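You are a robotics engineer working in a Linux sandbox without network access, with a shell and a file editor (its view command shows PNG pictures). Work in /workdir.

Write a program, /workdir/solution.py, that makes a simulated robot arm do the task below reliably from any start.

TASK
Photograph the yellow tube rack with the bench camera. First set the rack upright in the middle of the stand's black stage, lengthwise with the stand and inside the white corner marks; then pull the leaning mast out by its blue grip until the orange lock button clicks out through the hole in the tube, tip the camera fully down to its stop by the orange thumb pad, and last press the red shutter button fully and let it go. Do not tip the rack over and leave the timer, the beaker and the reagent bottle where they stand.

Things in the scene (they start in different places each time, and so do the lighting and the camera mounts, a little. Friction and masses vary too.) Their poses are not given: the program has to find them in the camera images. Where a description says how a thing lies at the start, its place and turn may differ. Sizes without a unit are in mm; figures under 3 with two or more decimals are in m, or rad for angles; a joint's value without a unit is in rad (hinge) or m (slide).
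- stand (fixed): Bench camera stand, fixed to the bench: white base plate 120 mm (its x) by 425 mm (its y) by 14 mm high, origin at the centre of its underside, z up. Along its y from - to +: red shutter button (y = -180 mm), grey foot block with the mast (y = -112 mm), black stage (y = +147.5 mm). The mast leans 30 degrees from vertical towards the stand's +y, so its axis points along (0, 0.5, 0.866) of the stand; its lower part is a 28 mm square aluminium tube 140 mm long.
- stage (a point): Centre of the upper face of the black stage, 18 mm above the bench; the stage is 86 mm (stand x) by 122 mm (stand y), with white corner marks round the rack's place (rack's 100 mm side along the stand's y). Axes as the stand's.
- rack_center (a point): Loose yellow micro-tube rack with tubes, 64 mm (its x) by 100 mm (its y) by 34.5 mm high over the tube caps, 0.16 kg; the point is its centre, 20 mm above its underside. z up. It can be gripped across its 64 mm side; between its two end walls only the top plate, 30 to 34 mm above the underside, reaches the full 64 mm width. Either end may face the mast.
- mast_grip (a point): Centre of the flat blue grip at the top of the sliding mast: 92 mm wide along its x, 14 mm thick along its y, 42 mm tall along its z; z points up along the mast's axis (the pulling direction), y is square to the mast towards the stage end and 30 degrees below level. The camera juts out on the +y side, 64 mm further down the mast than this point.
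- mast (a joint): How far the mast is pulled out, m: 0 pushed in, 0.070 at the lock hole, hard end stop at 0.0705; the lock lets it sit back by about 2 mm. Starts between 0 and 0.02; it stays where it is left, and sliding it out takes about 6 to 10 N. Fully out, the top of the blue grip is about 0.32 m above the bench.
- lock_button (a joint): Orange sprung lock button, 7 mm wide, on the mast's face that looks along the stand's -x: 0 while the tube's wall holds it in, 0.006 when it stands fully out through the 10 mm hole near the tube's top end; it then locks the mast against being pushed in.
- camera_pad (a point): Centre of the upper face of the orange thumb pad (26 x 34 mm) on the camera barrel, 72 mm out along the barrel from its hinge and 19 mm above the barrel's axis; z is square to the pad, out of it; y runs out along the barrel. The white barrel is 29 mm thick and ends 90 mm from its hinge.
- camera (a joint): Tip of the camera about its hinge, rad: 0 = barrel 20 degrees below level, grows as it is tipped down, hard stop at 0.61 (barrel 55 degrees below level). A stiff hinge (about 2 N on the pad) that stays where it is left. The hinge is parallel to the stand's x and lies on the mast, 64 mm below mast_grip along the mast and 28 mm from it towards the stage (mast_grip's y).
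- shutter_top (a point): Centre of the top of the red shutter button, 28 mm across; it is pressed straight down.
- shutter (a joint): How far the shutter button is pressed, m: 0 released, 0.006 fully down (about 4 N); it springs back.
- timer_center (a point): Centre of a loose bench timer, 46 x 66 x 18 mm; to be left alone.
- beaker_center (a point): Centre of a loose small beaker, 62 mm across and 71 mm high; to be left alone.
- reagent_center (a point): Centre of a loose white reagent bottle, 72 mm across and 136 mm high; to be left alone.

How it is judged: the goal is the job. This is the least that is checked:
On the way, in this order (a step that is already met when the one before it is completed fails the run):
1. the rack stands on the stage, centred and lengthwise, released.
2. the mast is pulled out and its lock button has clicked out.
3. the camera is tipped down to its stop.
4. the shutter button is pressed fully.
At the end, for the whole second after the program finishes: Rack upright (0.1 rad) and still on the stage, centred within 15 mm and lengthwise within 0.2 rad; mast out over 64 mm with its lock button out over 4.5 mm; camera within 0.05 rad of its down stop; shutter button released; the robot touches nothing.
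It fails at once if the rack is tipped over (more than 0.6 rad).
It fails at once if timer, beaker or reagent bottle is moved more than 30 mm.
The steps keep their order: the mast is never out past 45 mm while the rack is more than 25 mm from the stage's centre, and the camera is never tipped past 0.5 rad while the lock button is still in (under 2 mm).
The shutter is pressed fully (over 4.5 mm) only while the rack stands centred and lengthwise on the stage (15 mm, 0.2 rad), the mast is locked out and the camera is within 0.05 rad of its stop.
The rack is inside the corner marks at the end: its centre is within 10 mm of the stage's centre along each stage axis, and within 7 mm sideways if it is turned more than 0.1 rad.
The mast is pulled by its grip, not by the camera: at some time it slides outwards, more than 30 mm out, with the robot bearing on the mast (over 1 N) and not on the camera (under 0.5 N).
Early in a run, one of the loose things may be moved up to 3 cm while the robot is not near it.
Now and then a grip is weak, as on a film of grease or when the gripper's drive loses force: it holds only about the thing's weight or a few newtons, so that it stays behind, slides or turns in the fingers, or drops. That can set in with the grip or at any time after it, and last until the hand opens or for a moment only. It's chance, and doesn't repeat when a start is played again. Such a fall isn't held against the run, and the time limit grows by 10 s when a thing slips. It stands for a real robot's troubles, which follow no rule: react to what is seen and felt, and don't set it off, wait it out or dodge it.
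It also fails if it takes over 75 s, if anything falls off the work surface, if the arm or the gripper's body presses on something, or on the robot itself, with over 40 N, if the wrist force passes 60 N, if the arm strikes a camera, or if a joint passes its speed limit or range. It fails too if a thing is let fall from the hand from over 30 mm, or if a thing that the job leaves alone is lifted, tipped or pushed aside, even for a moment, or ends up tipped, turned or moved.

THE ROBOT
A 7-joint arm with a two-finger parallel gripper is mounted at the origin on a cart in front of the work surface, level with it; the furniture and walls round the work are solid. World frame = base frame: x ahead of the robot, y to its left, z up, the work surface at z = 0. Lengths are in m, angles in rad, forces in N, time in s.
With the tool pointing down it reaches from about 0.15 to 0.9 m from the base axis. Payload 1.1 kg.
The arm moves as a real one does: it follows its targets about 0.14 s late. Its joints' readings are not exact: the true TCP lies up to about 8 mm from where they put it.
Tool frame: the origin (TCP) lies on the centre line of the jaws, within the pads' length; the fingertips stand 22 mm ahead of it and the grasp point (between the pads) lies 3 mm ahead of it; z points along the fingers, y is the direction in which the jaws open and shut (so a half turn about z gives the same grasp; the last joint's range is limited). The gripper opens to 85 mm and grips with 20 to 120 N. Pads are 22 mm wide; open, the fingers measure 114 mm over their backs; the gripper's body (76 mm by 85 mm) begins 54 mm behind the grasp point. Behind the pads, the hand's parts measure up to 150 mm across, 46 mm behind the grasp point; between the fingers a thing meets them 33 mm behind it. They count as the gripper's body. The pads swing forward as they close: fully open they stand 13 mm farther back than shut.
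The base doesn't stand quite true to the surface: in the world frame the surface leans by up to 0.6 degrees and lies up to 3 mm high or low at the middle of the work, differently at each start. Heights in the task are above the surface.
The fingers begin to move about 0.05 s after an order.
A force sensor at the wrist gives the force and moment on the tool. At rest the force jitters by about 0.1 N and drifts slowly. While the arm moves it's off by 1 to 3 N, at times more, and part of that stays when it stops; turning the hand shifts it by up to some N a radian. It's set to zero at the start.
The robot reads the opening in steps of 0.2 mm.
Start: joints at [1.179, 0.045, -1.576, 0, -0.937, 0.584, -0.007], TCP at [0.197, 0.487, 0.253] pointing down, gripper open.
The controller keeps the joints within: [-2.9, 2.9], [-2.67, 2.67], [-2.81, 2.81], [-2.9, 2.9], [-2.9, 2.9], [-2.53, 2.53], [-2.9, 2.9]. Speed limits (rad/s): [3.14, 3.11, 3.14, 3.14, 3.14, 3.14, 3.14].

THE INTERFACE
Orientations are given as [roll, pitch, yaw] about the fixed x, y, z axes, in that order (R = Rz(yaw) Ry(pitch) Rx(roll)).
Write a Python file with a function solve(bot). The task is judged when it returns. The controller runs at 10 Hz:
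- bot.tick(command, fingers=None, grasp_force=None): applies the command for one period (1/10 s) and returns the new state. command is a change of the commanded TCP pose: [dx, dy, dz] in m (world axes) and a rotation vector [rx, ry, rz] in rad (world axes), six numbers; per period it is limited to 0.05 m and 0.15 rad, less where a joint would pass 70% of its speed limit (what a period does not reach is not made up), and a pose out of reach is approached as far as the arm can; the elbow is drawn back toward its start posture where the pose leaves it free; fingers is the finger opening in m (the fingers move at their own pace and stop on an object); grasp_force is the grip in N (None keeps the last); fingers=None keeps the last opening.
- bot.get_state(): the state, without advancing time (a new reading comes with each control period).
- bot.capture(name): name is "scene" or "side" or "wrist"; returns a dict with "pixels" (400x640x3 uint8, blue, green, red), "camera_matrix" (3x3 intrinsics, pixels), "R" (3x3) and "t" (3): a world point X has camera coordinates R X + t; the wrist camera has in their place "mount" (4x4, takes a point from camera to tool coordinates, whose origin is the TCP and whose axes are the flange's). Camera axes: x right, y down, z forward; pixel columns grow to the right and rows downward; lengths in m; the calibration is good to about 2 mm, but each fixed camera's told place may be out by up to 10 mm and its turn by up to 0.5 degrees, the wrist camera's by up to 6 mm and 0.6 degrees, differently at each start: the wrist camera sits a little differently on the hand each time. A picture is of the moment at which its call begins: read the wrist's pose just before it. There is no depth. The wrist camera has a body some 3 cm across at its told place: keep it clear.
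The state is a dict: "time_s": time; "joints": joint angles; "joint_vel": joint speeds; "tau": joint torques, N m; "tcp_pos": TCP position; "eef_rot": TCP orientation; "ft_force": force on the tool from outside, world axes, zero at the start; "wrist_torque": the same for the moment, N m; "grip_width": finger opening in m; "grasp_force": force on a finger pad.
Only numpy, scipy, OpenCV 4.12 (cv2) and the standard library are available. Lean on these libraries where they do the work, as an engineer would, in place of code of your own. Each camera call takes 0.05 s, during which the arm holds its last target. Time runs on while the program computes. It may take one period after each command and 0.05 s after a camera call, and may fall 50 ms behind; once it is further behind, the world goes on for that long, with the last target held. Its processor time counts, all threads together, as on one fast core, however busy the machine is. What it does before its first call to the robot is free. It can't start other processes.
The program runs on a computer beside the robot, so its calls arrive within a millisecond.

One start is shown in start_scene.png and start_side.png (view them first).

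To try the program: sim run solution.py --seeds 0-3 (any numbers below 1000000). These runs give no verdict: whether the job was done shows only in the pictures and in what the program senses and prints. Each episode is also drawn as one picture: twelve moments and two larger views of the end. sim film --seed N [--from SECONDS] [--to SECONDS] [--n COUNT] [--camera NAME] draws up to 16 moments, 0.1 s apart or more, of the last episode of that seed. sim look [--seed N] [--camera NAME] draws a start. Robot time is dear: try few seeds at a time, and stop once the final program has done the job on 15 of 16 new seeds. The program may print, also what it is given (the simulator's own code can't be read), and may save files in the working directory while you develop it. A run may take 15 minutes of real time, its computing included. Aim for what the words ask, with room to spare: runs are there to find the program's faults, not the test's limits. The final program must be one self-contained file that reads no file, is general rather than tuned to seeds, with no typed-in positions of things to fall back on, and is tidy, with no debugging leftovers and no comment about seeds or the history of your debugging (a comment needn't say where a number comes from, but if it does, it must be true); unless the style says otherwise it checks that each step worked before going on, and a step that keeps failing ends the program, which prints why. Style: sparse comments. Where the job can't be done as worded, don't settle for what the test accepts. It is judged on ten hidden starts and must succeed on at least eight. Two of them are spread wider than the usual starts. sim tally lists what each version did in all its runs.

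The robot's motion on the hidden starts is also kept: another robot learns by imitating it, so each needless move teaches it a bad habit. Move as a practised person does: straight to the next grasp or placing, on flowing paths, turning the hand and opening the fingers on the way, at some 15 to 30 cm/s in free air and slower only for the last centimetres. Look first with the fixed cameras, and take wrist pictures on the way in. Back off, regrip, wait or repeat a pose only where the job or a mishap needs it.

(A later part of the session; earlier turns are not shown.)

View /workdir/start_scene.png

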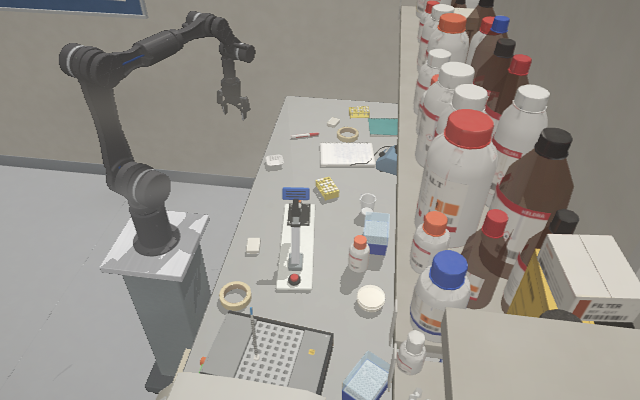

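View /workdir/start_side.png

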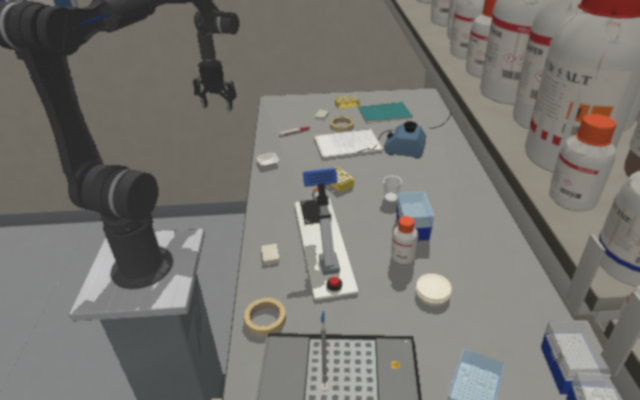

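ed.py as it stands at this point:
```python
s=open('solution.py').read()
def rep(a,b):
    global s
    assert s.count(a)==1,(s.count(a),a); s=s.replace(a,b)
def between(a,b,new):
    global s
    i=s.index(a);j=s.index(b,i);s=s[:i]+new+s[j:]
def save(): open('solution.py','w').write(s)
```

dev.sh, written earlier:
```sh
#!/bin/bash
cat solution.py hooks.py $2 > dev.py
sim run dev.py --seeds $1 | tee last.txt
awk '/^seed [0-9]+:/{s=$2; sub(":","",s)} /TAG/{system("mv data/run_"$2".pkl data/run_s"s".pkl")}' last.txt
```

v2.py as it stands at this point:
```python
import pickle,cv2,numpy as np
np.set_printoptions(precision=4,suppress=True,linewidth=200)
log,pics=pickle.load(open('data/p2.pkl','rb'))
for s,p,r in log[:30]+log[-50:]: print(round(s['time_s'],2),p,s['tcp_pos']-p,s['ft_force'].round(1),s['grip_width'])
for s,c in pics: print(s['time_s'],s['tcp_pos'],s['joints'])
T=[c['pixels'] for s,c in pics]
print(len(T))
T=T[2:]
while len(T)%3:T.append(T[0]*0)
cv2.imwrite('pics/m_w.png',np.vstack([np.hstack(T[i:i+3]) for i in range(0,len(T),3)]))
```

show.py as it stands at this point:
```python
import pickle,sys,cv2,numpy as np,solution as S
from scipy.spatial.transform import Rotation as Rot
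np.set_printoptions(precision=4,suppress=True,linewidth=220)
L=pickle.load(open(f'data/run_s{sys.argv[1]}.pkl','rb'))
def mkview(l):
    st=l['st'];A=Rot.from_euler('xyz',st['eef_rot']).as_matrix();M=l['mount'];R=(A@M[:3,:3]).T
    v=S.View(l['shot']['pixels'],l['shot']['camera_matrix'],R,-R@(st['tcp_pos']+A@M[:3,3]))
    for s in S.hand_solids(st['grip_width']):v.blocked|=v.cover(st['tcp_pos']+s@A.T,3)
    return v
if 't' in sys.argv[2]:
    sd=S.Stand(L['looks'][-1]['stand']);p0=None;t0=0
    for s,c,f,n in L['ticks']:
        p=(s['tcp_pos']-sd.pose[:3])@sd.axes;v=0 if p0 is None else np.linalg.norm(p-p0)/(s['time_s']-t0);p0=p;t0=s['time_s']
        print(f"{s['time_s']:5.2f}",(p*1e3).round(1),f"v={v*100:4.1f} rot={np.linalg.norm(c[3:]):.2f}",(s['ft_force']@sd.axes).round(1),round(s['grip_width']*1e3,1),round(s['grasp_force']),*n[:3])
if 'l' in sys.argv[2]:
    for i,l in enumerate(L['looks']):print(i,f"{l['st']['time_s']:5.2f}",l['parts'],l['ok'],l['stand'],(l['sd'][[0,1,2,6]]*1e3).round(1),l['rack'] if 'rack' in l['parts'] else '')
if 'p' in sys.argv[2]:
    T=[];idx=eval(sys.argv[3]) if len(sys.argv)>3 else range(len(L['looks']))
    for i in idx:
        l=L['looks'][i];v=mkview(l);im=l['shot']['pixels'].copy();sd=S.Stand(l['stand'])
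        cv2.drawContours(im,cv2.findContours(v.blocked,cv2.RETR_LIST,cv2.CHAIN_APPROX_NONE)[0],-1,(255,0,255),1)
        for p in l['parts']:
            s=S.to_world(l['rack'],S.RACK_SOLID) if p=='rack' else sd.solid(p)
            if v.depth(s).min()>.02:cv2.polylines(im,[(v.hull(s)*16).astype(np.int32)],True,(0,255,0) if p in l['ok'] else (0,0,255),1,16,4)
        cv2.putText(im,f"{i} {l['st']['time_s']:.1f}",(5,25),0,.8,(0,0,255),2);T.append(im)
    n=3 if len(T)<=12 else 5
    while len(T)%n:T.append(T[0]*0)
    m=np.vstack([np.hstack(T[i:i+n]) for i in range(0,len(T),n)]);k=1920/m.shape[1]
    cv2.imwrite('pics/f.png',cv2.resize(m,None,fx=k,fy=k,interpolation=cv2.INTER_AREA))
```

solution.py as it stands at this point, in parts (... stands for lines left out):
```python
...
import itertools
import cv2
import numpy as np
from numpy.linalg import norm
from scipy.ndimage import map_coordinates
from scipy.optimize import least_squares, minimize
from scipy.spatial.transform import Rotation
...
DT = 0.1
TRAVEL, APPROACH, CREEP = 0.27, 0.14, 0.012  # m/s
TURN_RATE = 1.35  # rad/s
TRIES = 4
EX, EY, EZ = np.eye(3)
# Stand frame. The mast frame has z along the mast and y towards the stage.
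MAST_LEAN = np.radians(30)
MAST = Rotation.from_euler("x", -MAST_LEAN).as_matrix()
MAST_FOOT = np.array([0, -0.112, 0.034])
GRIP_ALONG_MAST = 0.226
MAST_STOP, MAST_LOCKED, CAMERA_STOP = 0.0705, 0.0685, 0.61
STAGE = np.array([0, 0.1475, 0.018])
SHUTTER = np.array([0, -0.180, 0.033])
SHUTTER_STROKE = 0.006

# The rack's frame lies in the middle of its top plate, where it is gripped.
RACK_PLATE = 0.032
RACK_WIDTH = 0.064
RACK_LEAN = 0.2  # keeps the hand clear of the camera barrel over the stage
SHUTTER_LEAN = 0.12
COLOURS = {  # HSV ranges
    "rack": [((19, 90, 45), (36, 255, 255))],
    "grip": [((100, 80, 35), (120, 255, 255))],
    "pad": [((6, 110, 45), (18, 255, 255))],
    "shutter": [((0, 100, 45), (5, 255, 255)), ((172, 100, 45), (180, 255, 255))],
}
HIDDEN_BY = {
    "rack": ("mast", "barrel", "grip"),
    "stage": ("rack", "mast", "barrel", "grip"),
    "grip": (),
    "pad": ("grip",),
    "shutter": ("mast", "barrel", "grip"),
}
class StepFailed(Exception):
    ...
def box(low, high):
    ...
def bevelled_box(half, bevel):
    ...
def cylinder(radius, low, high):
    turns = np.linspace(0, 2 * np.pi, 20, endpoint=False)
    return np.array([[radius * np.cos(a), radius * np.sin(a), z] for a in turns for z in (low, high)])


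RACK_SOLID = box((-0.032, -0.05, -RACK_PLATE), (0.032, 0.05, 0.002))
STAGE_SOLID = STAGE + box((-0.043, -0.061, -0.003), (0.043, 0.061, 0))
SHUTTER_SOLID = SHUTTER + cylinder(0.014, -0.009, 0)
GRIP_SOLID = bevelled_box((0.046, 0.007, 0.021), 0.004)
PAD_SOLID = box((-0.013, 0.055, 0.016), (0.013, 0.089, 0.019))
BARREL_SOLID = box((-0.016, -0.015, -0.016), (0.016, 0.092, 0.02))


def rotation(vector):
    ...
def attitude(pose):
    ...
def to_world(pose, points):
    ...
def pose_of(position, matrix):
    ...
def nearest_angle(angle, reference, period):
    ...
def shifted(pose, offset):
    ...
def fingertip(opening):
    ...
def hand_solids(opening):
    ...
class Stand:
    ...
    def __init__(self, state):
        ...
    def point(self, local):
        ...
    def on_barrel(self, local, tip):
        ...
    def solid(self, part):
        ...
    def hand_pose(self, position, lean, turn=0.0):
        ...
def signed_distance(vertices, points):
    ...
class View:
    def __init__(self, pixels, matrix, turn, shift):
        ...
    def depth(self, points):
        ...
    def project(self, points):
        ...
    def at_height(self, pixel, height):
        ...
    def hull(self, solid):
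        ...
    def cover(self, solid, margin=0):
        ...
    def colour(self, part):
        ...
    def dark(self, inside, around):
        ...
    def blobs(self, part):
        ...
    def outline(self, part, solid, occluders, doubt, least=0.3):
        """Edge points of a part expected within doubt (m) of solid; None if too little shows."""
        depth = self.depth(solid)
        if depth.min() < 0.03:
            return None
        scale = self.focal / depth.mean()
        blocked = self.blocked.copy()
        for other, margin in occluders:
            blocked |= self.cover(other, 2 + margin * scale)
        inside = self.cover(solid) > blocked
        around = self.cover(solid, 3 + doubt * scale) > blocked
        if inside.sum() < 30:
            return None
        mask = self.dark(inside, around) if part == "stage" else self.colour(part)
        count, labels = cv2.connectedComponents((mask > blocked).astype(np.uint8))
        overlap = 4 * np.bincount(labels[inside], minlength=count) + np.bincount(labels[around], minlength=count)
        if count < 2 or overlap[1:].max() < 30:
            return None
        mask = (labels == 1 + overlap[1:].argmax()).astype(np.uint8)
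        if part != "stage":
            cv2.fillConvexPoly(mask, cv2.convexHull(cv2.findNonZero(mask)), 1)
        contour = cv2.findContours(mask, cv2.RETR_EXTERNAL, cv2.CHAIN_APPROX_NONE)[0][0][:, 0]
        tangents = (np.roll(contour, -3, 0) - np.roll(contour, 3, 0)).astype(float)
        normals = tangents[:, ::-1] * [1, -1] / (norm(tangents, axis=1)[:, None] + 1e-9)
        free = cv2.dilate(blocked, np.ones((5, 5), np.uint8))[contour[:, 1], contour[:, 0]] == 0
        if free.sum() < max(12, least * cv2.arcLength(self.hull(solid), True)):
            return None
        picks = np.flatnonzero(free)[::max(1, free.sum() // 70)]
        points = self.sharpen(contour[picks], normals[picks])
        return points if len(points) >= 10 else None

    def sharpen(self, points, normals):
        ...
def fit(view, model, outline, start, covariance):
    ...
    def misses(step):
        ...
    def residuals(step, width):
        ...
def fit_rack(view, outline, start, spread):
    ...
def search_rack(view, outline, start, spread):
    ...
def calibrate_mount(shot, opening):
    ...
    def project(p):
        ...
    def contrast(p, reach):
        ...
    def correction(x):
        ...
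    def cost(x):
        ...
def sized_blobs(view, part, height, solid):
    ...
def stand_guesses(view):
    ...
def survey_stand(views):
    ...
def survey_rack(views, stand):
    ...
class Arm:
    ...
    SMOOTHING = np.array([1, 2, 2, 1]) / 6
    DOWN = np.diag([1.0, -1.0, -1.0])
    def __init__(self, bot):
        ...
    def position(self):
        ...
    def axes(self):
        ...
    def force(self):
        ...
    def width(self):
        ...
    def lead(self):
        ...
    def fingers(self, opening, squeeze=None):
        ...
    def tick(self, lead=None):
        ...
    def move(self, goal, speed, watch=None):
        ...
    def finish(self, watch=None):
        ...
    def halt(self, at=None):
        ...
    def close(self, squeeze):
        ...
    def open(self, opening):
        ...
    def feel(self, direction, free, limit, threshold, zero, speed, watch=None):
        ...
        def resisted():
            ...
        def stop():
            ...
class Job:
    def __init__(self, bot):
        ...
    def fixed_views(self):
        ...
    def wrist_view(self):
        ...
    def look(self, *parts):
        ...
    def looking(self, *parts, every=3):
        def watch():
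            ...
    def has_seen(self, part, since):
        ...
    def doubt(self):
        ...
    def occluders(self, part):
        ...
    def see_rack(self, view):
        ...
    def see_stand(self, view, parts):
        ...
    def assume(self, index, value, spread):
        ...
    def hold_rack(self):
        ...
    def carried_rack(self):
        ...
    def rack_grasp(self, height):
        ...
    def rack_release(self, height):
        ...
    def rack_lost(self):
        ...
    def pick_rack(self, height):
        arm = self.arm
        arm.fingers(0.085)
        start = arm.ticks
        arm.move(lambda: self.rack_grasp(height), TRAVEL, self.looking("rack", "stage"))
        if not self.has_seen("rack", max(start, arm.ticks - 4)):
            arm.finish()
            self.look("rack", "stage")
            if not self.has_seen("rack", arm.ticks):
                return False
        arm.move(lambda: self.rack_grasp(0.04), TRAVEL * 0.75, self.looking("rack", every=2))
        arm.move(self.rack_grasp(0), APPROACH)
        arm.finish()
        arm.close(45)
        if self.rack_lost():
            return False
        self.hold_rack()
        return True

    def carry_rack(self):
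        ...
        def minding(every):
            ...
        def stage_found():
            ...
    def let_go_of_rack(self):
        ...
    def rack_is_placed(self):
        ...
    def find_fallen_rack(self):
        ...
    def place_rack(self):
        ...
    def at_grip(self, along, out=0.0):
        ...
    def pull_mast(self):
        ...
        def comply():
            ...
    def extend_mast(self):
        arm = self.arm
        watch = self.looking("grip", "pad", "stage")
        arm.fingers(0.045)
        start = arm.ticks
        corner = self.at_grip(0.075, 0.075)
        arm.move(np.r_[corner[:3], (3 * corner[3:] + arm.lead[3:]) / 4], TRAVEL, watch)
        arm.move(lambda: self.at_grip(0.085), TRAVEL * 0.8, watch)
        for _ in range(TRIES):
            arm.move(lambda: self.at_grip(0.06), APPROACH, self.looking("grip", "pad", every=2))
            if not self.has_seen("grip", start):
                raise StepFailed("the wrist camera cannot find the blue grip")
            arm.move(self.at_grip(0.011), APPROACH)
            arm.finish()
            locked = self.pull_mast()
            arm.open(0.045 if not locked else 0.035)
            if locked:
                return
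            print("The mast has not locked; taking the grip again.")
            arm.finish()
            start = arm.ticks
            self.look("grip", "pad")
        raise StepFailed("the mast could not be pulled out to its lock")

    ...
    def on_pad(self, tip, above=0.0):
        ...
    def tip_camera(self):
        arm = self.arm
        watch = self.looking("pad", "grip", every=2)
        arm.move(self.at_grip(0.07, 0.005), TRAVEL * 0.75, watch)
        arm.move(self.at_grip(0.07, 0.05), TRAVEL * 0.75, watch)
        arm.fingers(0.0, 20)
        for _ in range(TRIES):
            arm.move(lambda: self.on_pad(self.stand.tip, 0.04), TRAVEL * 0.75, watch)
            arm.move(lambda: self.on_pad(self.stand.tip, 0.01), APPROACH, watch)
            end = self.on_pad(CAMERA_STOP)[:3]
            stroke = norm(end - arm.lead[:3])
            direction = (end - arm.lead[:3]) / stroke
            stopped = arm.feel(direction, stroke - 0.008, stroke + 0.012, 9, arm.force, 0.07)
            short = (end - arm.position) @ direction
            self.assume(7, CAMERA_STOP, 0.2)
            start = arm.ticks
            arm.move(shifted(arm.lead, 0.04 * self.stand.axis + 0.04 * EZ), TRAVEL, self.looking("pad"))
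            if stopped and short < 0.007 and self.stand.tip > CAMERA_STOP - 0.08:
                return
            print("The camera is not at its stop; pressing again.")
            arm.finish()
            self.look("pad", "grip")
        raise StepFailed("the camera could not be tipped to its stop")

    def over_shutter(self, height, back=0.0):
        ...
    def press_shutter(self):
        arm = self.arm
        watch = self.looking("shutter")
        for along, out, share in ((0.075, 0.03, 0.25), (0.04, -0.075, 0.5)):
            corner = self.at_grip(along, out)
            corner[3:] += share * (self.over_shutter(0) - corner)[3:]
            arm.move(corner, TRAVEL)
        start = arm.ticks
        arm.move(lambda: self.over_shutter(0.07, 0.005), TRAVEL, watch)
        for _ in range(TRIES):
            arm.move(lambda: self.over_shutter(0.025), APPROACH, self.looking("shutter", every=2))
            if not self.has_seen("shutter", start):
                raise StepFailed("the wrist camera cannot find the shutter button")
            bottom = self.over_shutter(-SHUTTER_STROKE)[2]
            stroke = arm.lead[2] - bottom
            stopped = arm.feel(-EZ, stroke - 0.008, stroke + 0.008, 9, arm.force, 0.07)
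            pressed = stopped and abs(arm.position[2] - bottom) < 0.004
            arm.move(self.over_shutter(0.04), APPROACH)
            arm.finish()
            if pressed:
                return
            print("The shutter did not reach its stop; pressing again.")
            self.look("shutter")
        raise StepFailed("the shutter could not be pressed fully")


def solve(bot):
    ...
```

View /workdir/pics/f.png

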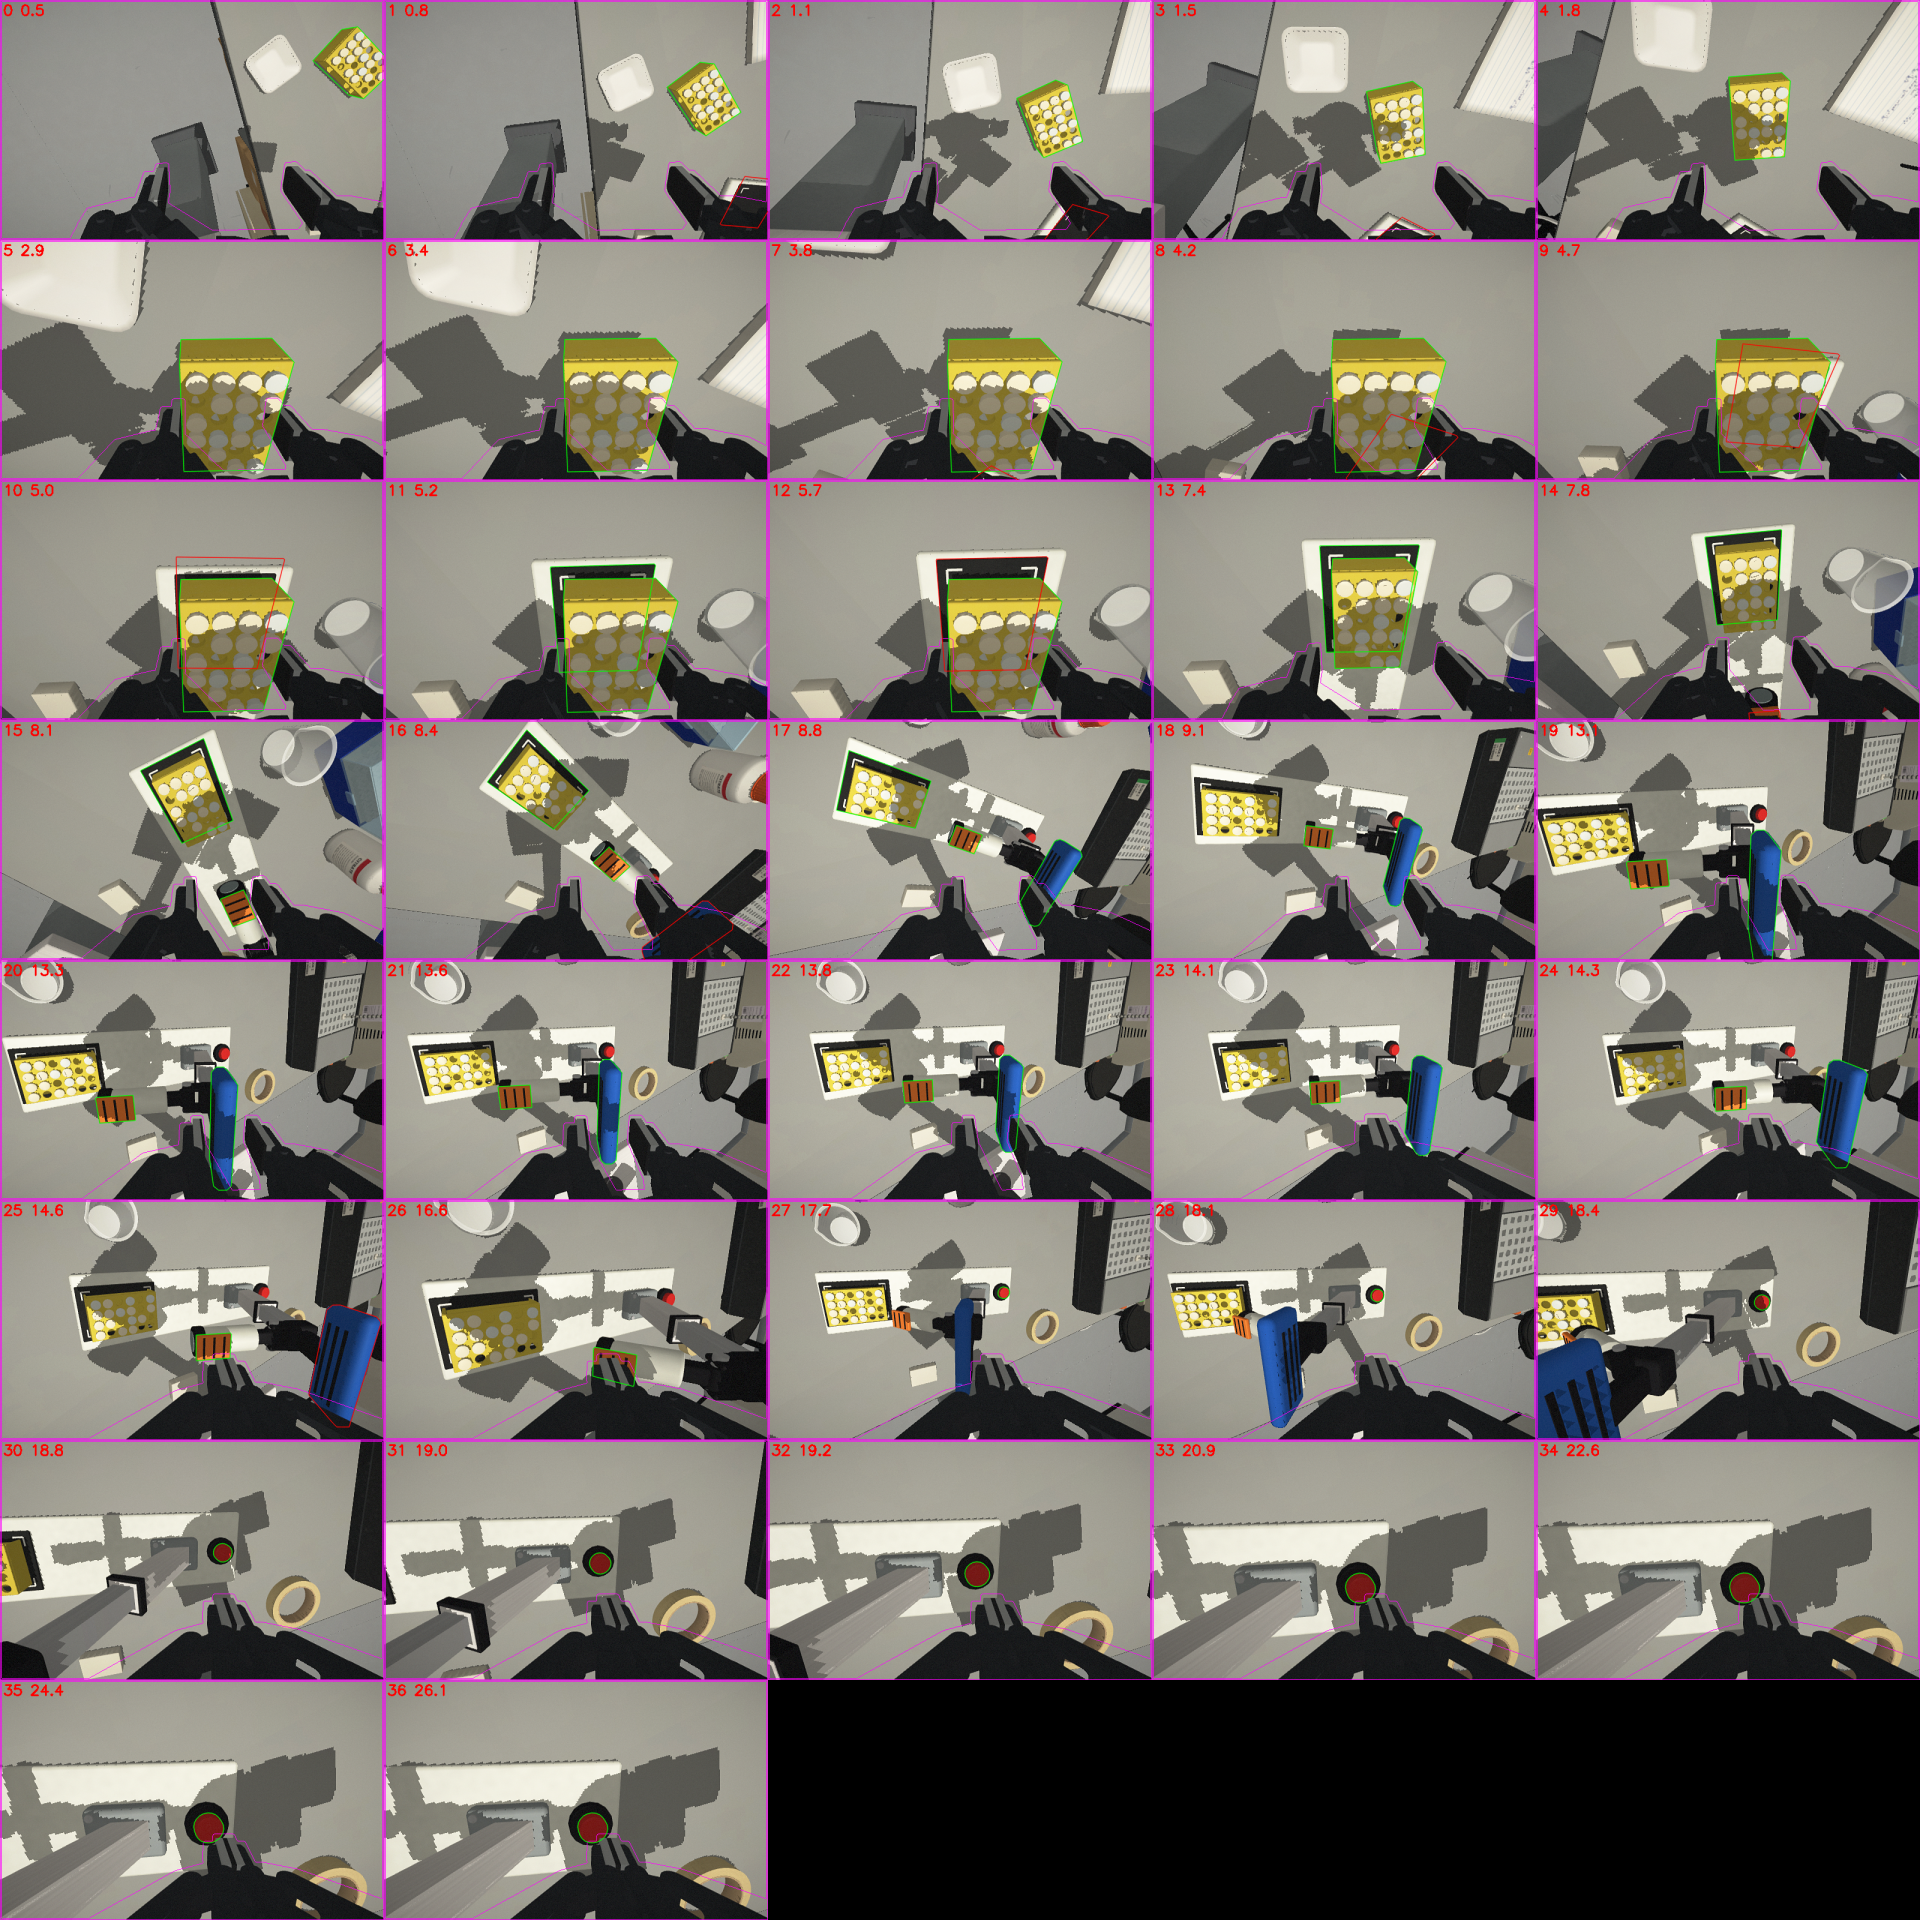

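```bash
cd /workdir; cat > b2.py <<'E'
import sys;sys.argv=['','0','']
exec(open('show.py').read())
from scipy.optimize import least_squares
log,pics=pickle.load(open('data/p2.pkl','rb'))
ls=[L['looks'][i] for i in range(27,34)]+[dict(st=pics[k][0],shot=pics[k][1],mount=L['looks'][0]['mount']) for k in (17,18,19)]
sd=S.Stand(L['looks'][33]['stand']);obs=[]
for l in ls:
    v=mkview(l);o=v.outline('shutter',sd.solid('shutter'),[],.01)
    if o is not None:obs.append((v,o))
c=sd.point(S.SHUTTER);print(c)
def solid(x):return x[:3]+np.vstack([S.cylinder(x[3],-x[4],-x[5]),S.cylinder(x[3]-x[5],0,0)])
for fix in (0,1):
    r=least_squares(lambda x:np.concatenate([S.signed_distance(v.project(solid(x)),o) for v,o in obs]+[[fix*(x[2]-.0327)*1e5]]),np.r_[c,.014,.009,.002],loss='soft_l1',f_scale=.3,x_scale=.001)
    print(r.x,[np.median(abs(S.signed_distance(v.project(solid(r.x)),o))).round(2) for v,o in obs])
T=[]
for v,o in obs[-8:]:
    m=o.mean(0).astype(int);im=cv2.copyMakeBorder(v.pixels,60,60,60,60,0)[m[1]:m[1]+120,m[0]:m[0]+120];im=cv2.resize((255*(im/255.)**.6).astype(np.uint8),None,fx=4,fy=4,interpolation=cv2.INTER_CUBIC)
    for p in o:cv2.circle(im,tuple(((p-m+60.5)*4).astype(int)),1,(0,255,0),-1)
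    T.append(im)
cv2.imwrite('pics/f.png',np.vstack([np.hstack(T[:4]),np.hstack(T[4:])]))
E
python3 b2.py
```

View /workdir/pics/f.png

```text
[ 0.5062 -0.0975  0.0275]
[ 0.5082 -0.097   0.0315  0.0137  0.0088  0.    ] [np.float64(0.51), np.float64(0.48), np.float64(0.3), np.float64(0.24), np.float64(0.16), np.float64(0.22), np.float64(0.23), np.float64(0.62), np.float64(0.3), np.float64(0.41)]
[ 0.5082 -0.097   0.0327  0.0137  0.01    0.0012] [np.float64(0.51), np.float64(0.48), np.float64(0.3), np.float64(0.24), np.float64(0.16), np.float64(0.22), np.float64(0.23), np.float64(0.62), np.float64(0.3), np.float64(0.41)]
```

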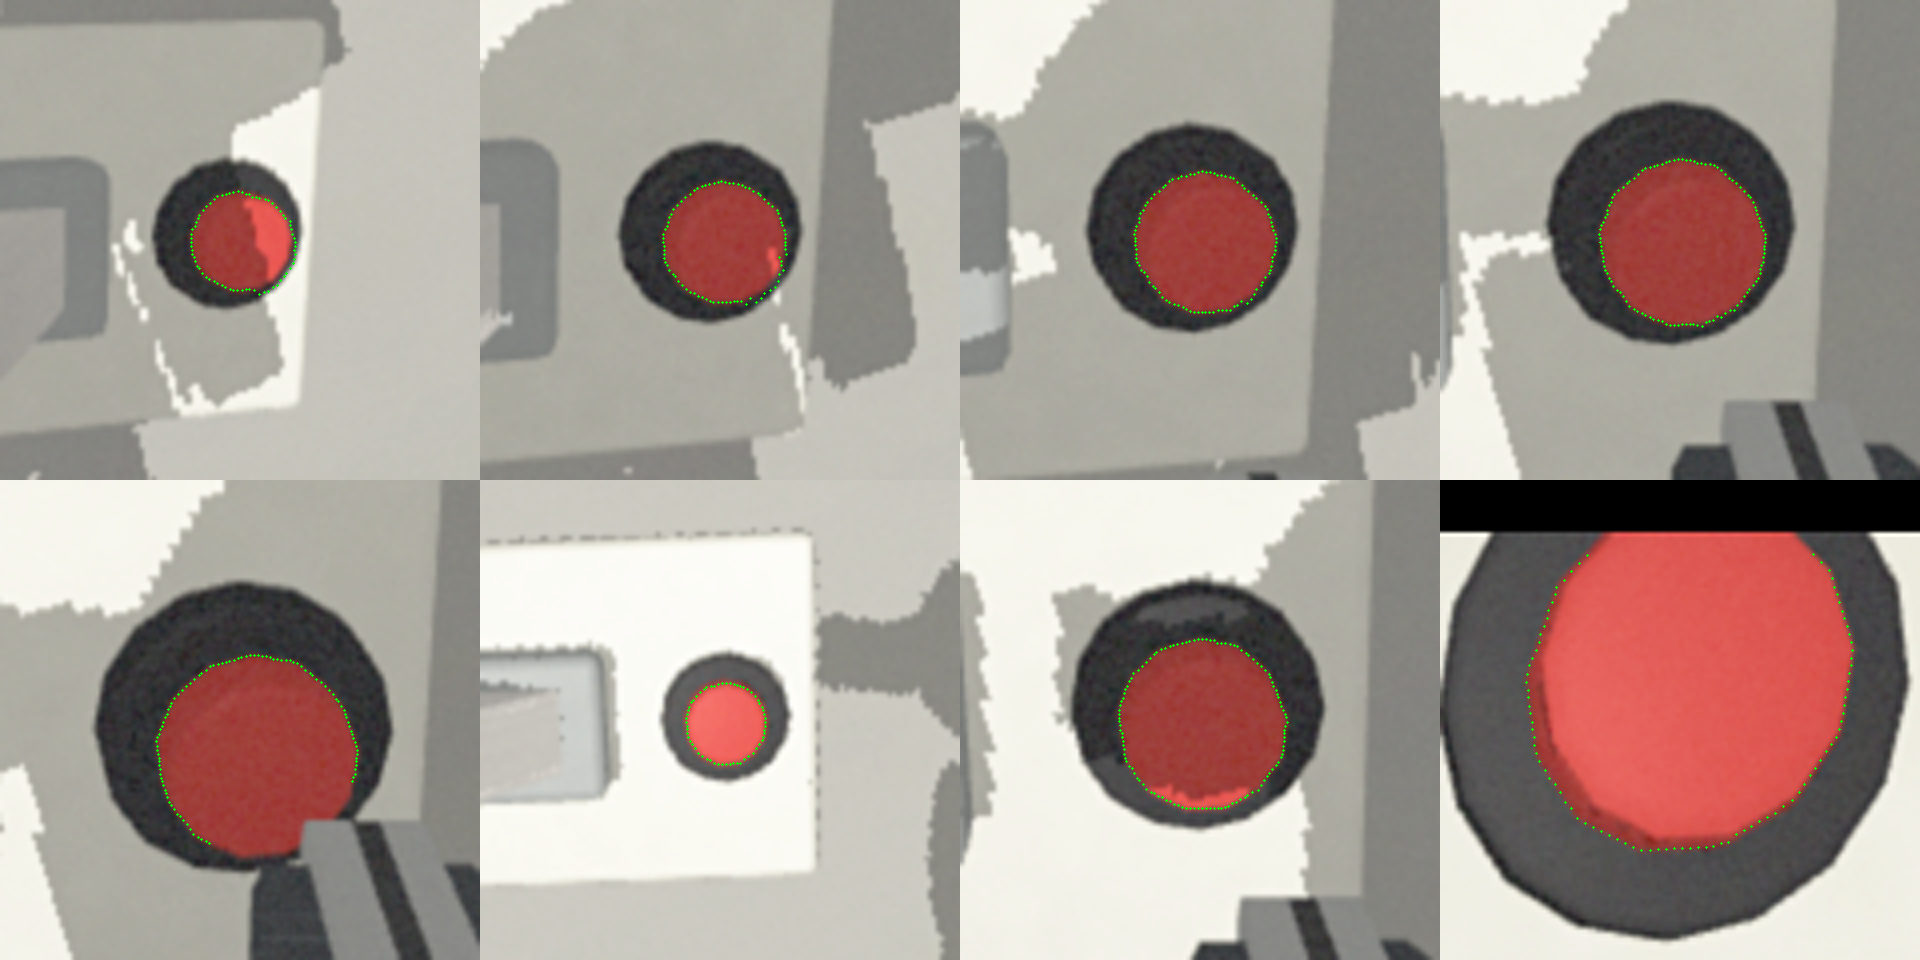

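```bash
cd /workdir; cat > ed4.py <<'E'
from ed import *
rep('SHUTTER = np.array([0, -0.180, 0.033])','SHUTTER = np.array([0, -0.180, 0.035])')
rep('cylinder(0.014, -0.009, 0)','cylinder(0.0137, -0.009, 0)')
rep('''        if free.sum() < max(12''','''        if part == "stage":
            # Notches in its outline are the corner marks.
            free &= signed_distance(contour.astype(float), contour) > -2
        if free.sum() < max(12''')
rep('''        watch = self.looking("pad", "grip", every=2)
        arm.move(self.at_grip(0.07, 0.005), TRAVEL * 0.75, watch)
        arm.move(self.at_grip(0.07, 0.05), TRAVEL * 0.75, watch)
        arm.fingers(0.0, 20)
        for _ in range(TRIES):
            arm.move(lambda: self.on_pad(self.stand.tip, 0.04), TRAVEL * 0.75, watch)
''','''        watch = self.looking("pad", "grip", every=4)
        arm.move(self.at_grip(0.065, 0.003), TRAVEL * 0.75, watch)
        arm.move(self.at_grip(0.065, 0.045), TRAVEL * 0.8, watch)
        arm.fingers(0.0, 20)
        for _ in range(TRIES):
            arm.move(lambda: self.on_pad(self.stand.tip, 0.04), TRAVEL * 0.8, watch)
''')
rep('''            start = arm.ticks
            arm.move(shifted(arm.lead, 0.04 * self.stand.axis''','''            arm.move(shifted(arm.lead, 0.04 * self.stand.axis''')
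rep('abs(arm.position[2] - bottom) < 0.004','abs(arm.position[2] - bottom) < 0.005')
save()
E
python3 ed4.py; ./dev.sh 1-4
```

```text
seed 1: ran (34.3 s)
  peaks (forces smoothed over 0.04 s; joint_speed as a share of its limit): {'wrist_N': 28.63, 'joint_speed': 0.41}
  printed:
      feel t=6.7 carry_rack True free=0.0 went=5.6 F=10.5
      placed False [-6.2  3.8 36. ] 0.002
      placed False [-6.8  1.8 35.5] 0.004
    The rack is not in its place; taking it again.
      placed False [-5.   1.8 32.3] 0.001
    The rack is not in its place; taking it again.
      feel t=14.2 carry_rack True free=0.0 went=5.8 F=12.0
      placed True [-0.2 -0.2 32.5] 0.002
      feel t=19.3 pull_mast True free=48.5 went=56.9 F=24.3
      feel t=20.0 pull_mast True free=4.0 went=2.6 F=17.9
      feel t=23.2 tip_camera True free=42.9 went=50.9 F=9.6
      feel t=27.1 press_shutter True free=23.0 went=24.1 F=13.2
    The shutter did not reach its stop; pressing again.
      feel t=28.9 press_shutter True free=23.0 went=25.1 F=13.0
    The shutter did not reach its stop; pressing again.
      feel t=30.6 press_shutter True free=23.0 went=25.6 F=11.2
    The shutter did not reach its stop; pressing again.
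      feel t=32.4 press_shutter True free=23.0 went=25.7 F=9.4
    The shutter did not reach its stop; pressing again.
    Stopped: the shutter could not be pressed fully.
    TAG 1799225261154918192 maxcpu 0.025
seed 2: ran (21.3 s)
  peaks (forces smoothed over 0.04 s; joint_speed as a share of its limit): {'wrist_N': 21.55, 'joint_speed': 0.39}
  printed:
      feel t=5.9 carry_rack True free=0.0 went=5.1 F=5.7
      placed True [ 0.8  0.5 32.4] -0.0
      feel t=11.2 pull_mast True free=56.3 went=65.1 F=19.9
      feel t=11.8 pull_mast True free=4.0 went=2.4 F=12.4
      feel t=15.2 tip_camera True free=40.1 went=48.3 F=10.0
      feel t=19.3 press_shutter True free=23.0 went=29.4 F=12.6
    Rack placed, mast locked, camera down, shutter pressed.
    TAG 1799225252059595157 maxcpu 0.027
seed 3: ran (22.85 s)
  peaks (forces smoothed over 0.04 s; joint_speed as a share of its limit): {'wrist_N': 20.83, 'joint_speed': 0.41}
  printed:
      feel t=7.3 carry_rack True free=0.0 went=5.6 F=10.9
      placed True [ 2.   1.1 32.4] -0.0
      feel t=12.8 pull_mast True free=62.8 went=72.0 F=17.0
      feel t=13.4 pull_mast True free=4.0 went=2.5 F=14.1
      feel t=16.7 tip_camera True free=35.0 went=43.2 F=13.2
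      feel t=20.9 press_shutter True free=23.0 went=28.7 F=14.9
    Rack placed, mast locked, camera down, shutter pressed.
    TAG 1799225245649572062 maxcpu 0.025
seed 4: ran (26.9 s)
  peaks (forces smoothed over 0.04 s; joint_speed as a share of its limit): {'wrist_N': 20.32, 'joint_speed': 0.39}
  printed:
      feel t=6.8 carry_rack True free=0.0 went=5.9 F=9.2
      placed True [ 0.1  0.5 32.4] -0.003
      feel t=12.0 pull_mast True free=48.8 went=57.8 F=18.5
      feel t=12.7 pull_mast True free=4.0 went=2.5 F=15.5
      feel t=15.9 tip_camera True free=35.9 went=43.9 F=10.1
      feel t=19.7 press_shutter True free=23.0 went=24.3 F=11.8
    The shutter did not reach its stop; pressing again.
      feel t=21.4 press_shutter True free=23.0 went=25.1 F=14.3
    The shutter did not reach its stop; pressing again.
      feel t=23.2 press_shutter True free=23.0 went=25.4 F=13.4
    The shutter did not reach its stop; pressing again.
      feel t=24.9 press_shutter True free=23.0 went=25.5 F=12.4
    The shutter did not reach its stop; pressing again.
    Stopped: the shutter could not be pressed fully.
    TAG 1799225251983326212 maxcpu 0.026
seed 1 drawn, picture: /workdir/pics/film_31_1.png
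seed 2 drawn, picture: /workdir/pics/film_31_2.png
seed 3 drawn, picture: /workdir/pics/film_31_3.png
seed 4 drawn, picture: /workdir/pics/film_31_4.png
4 run
```

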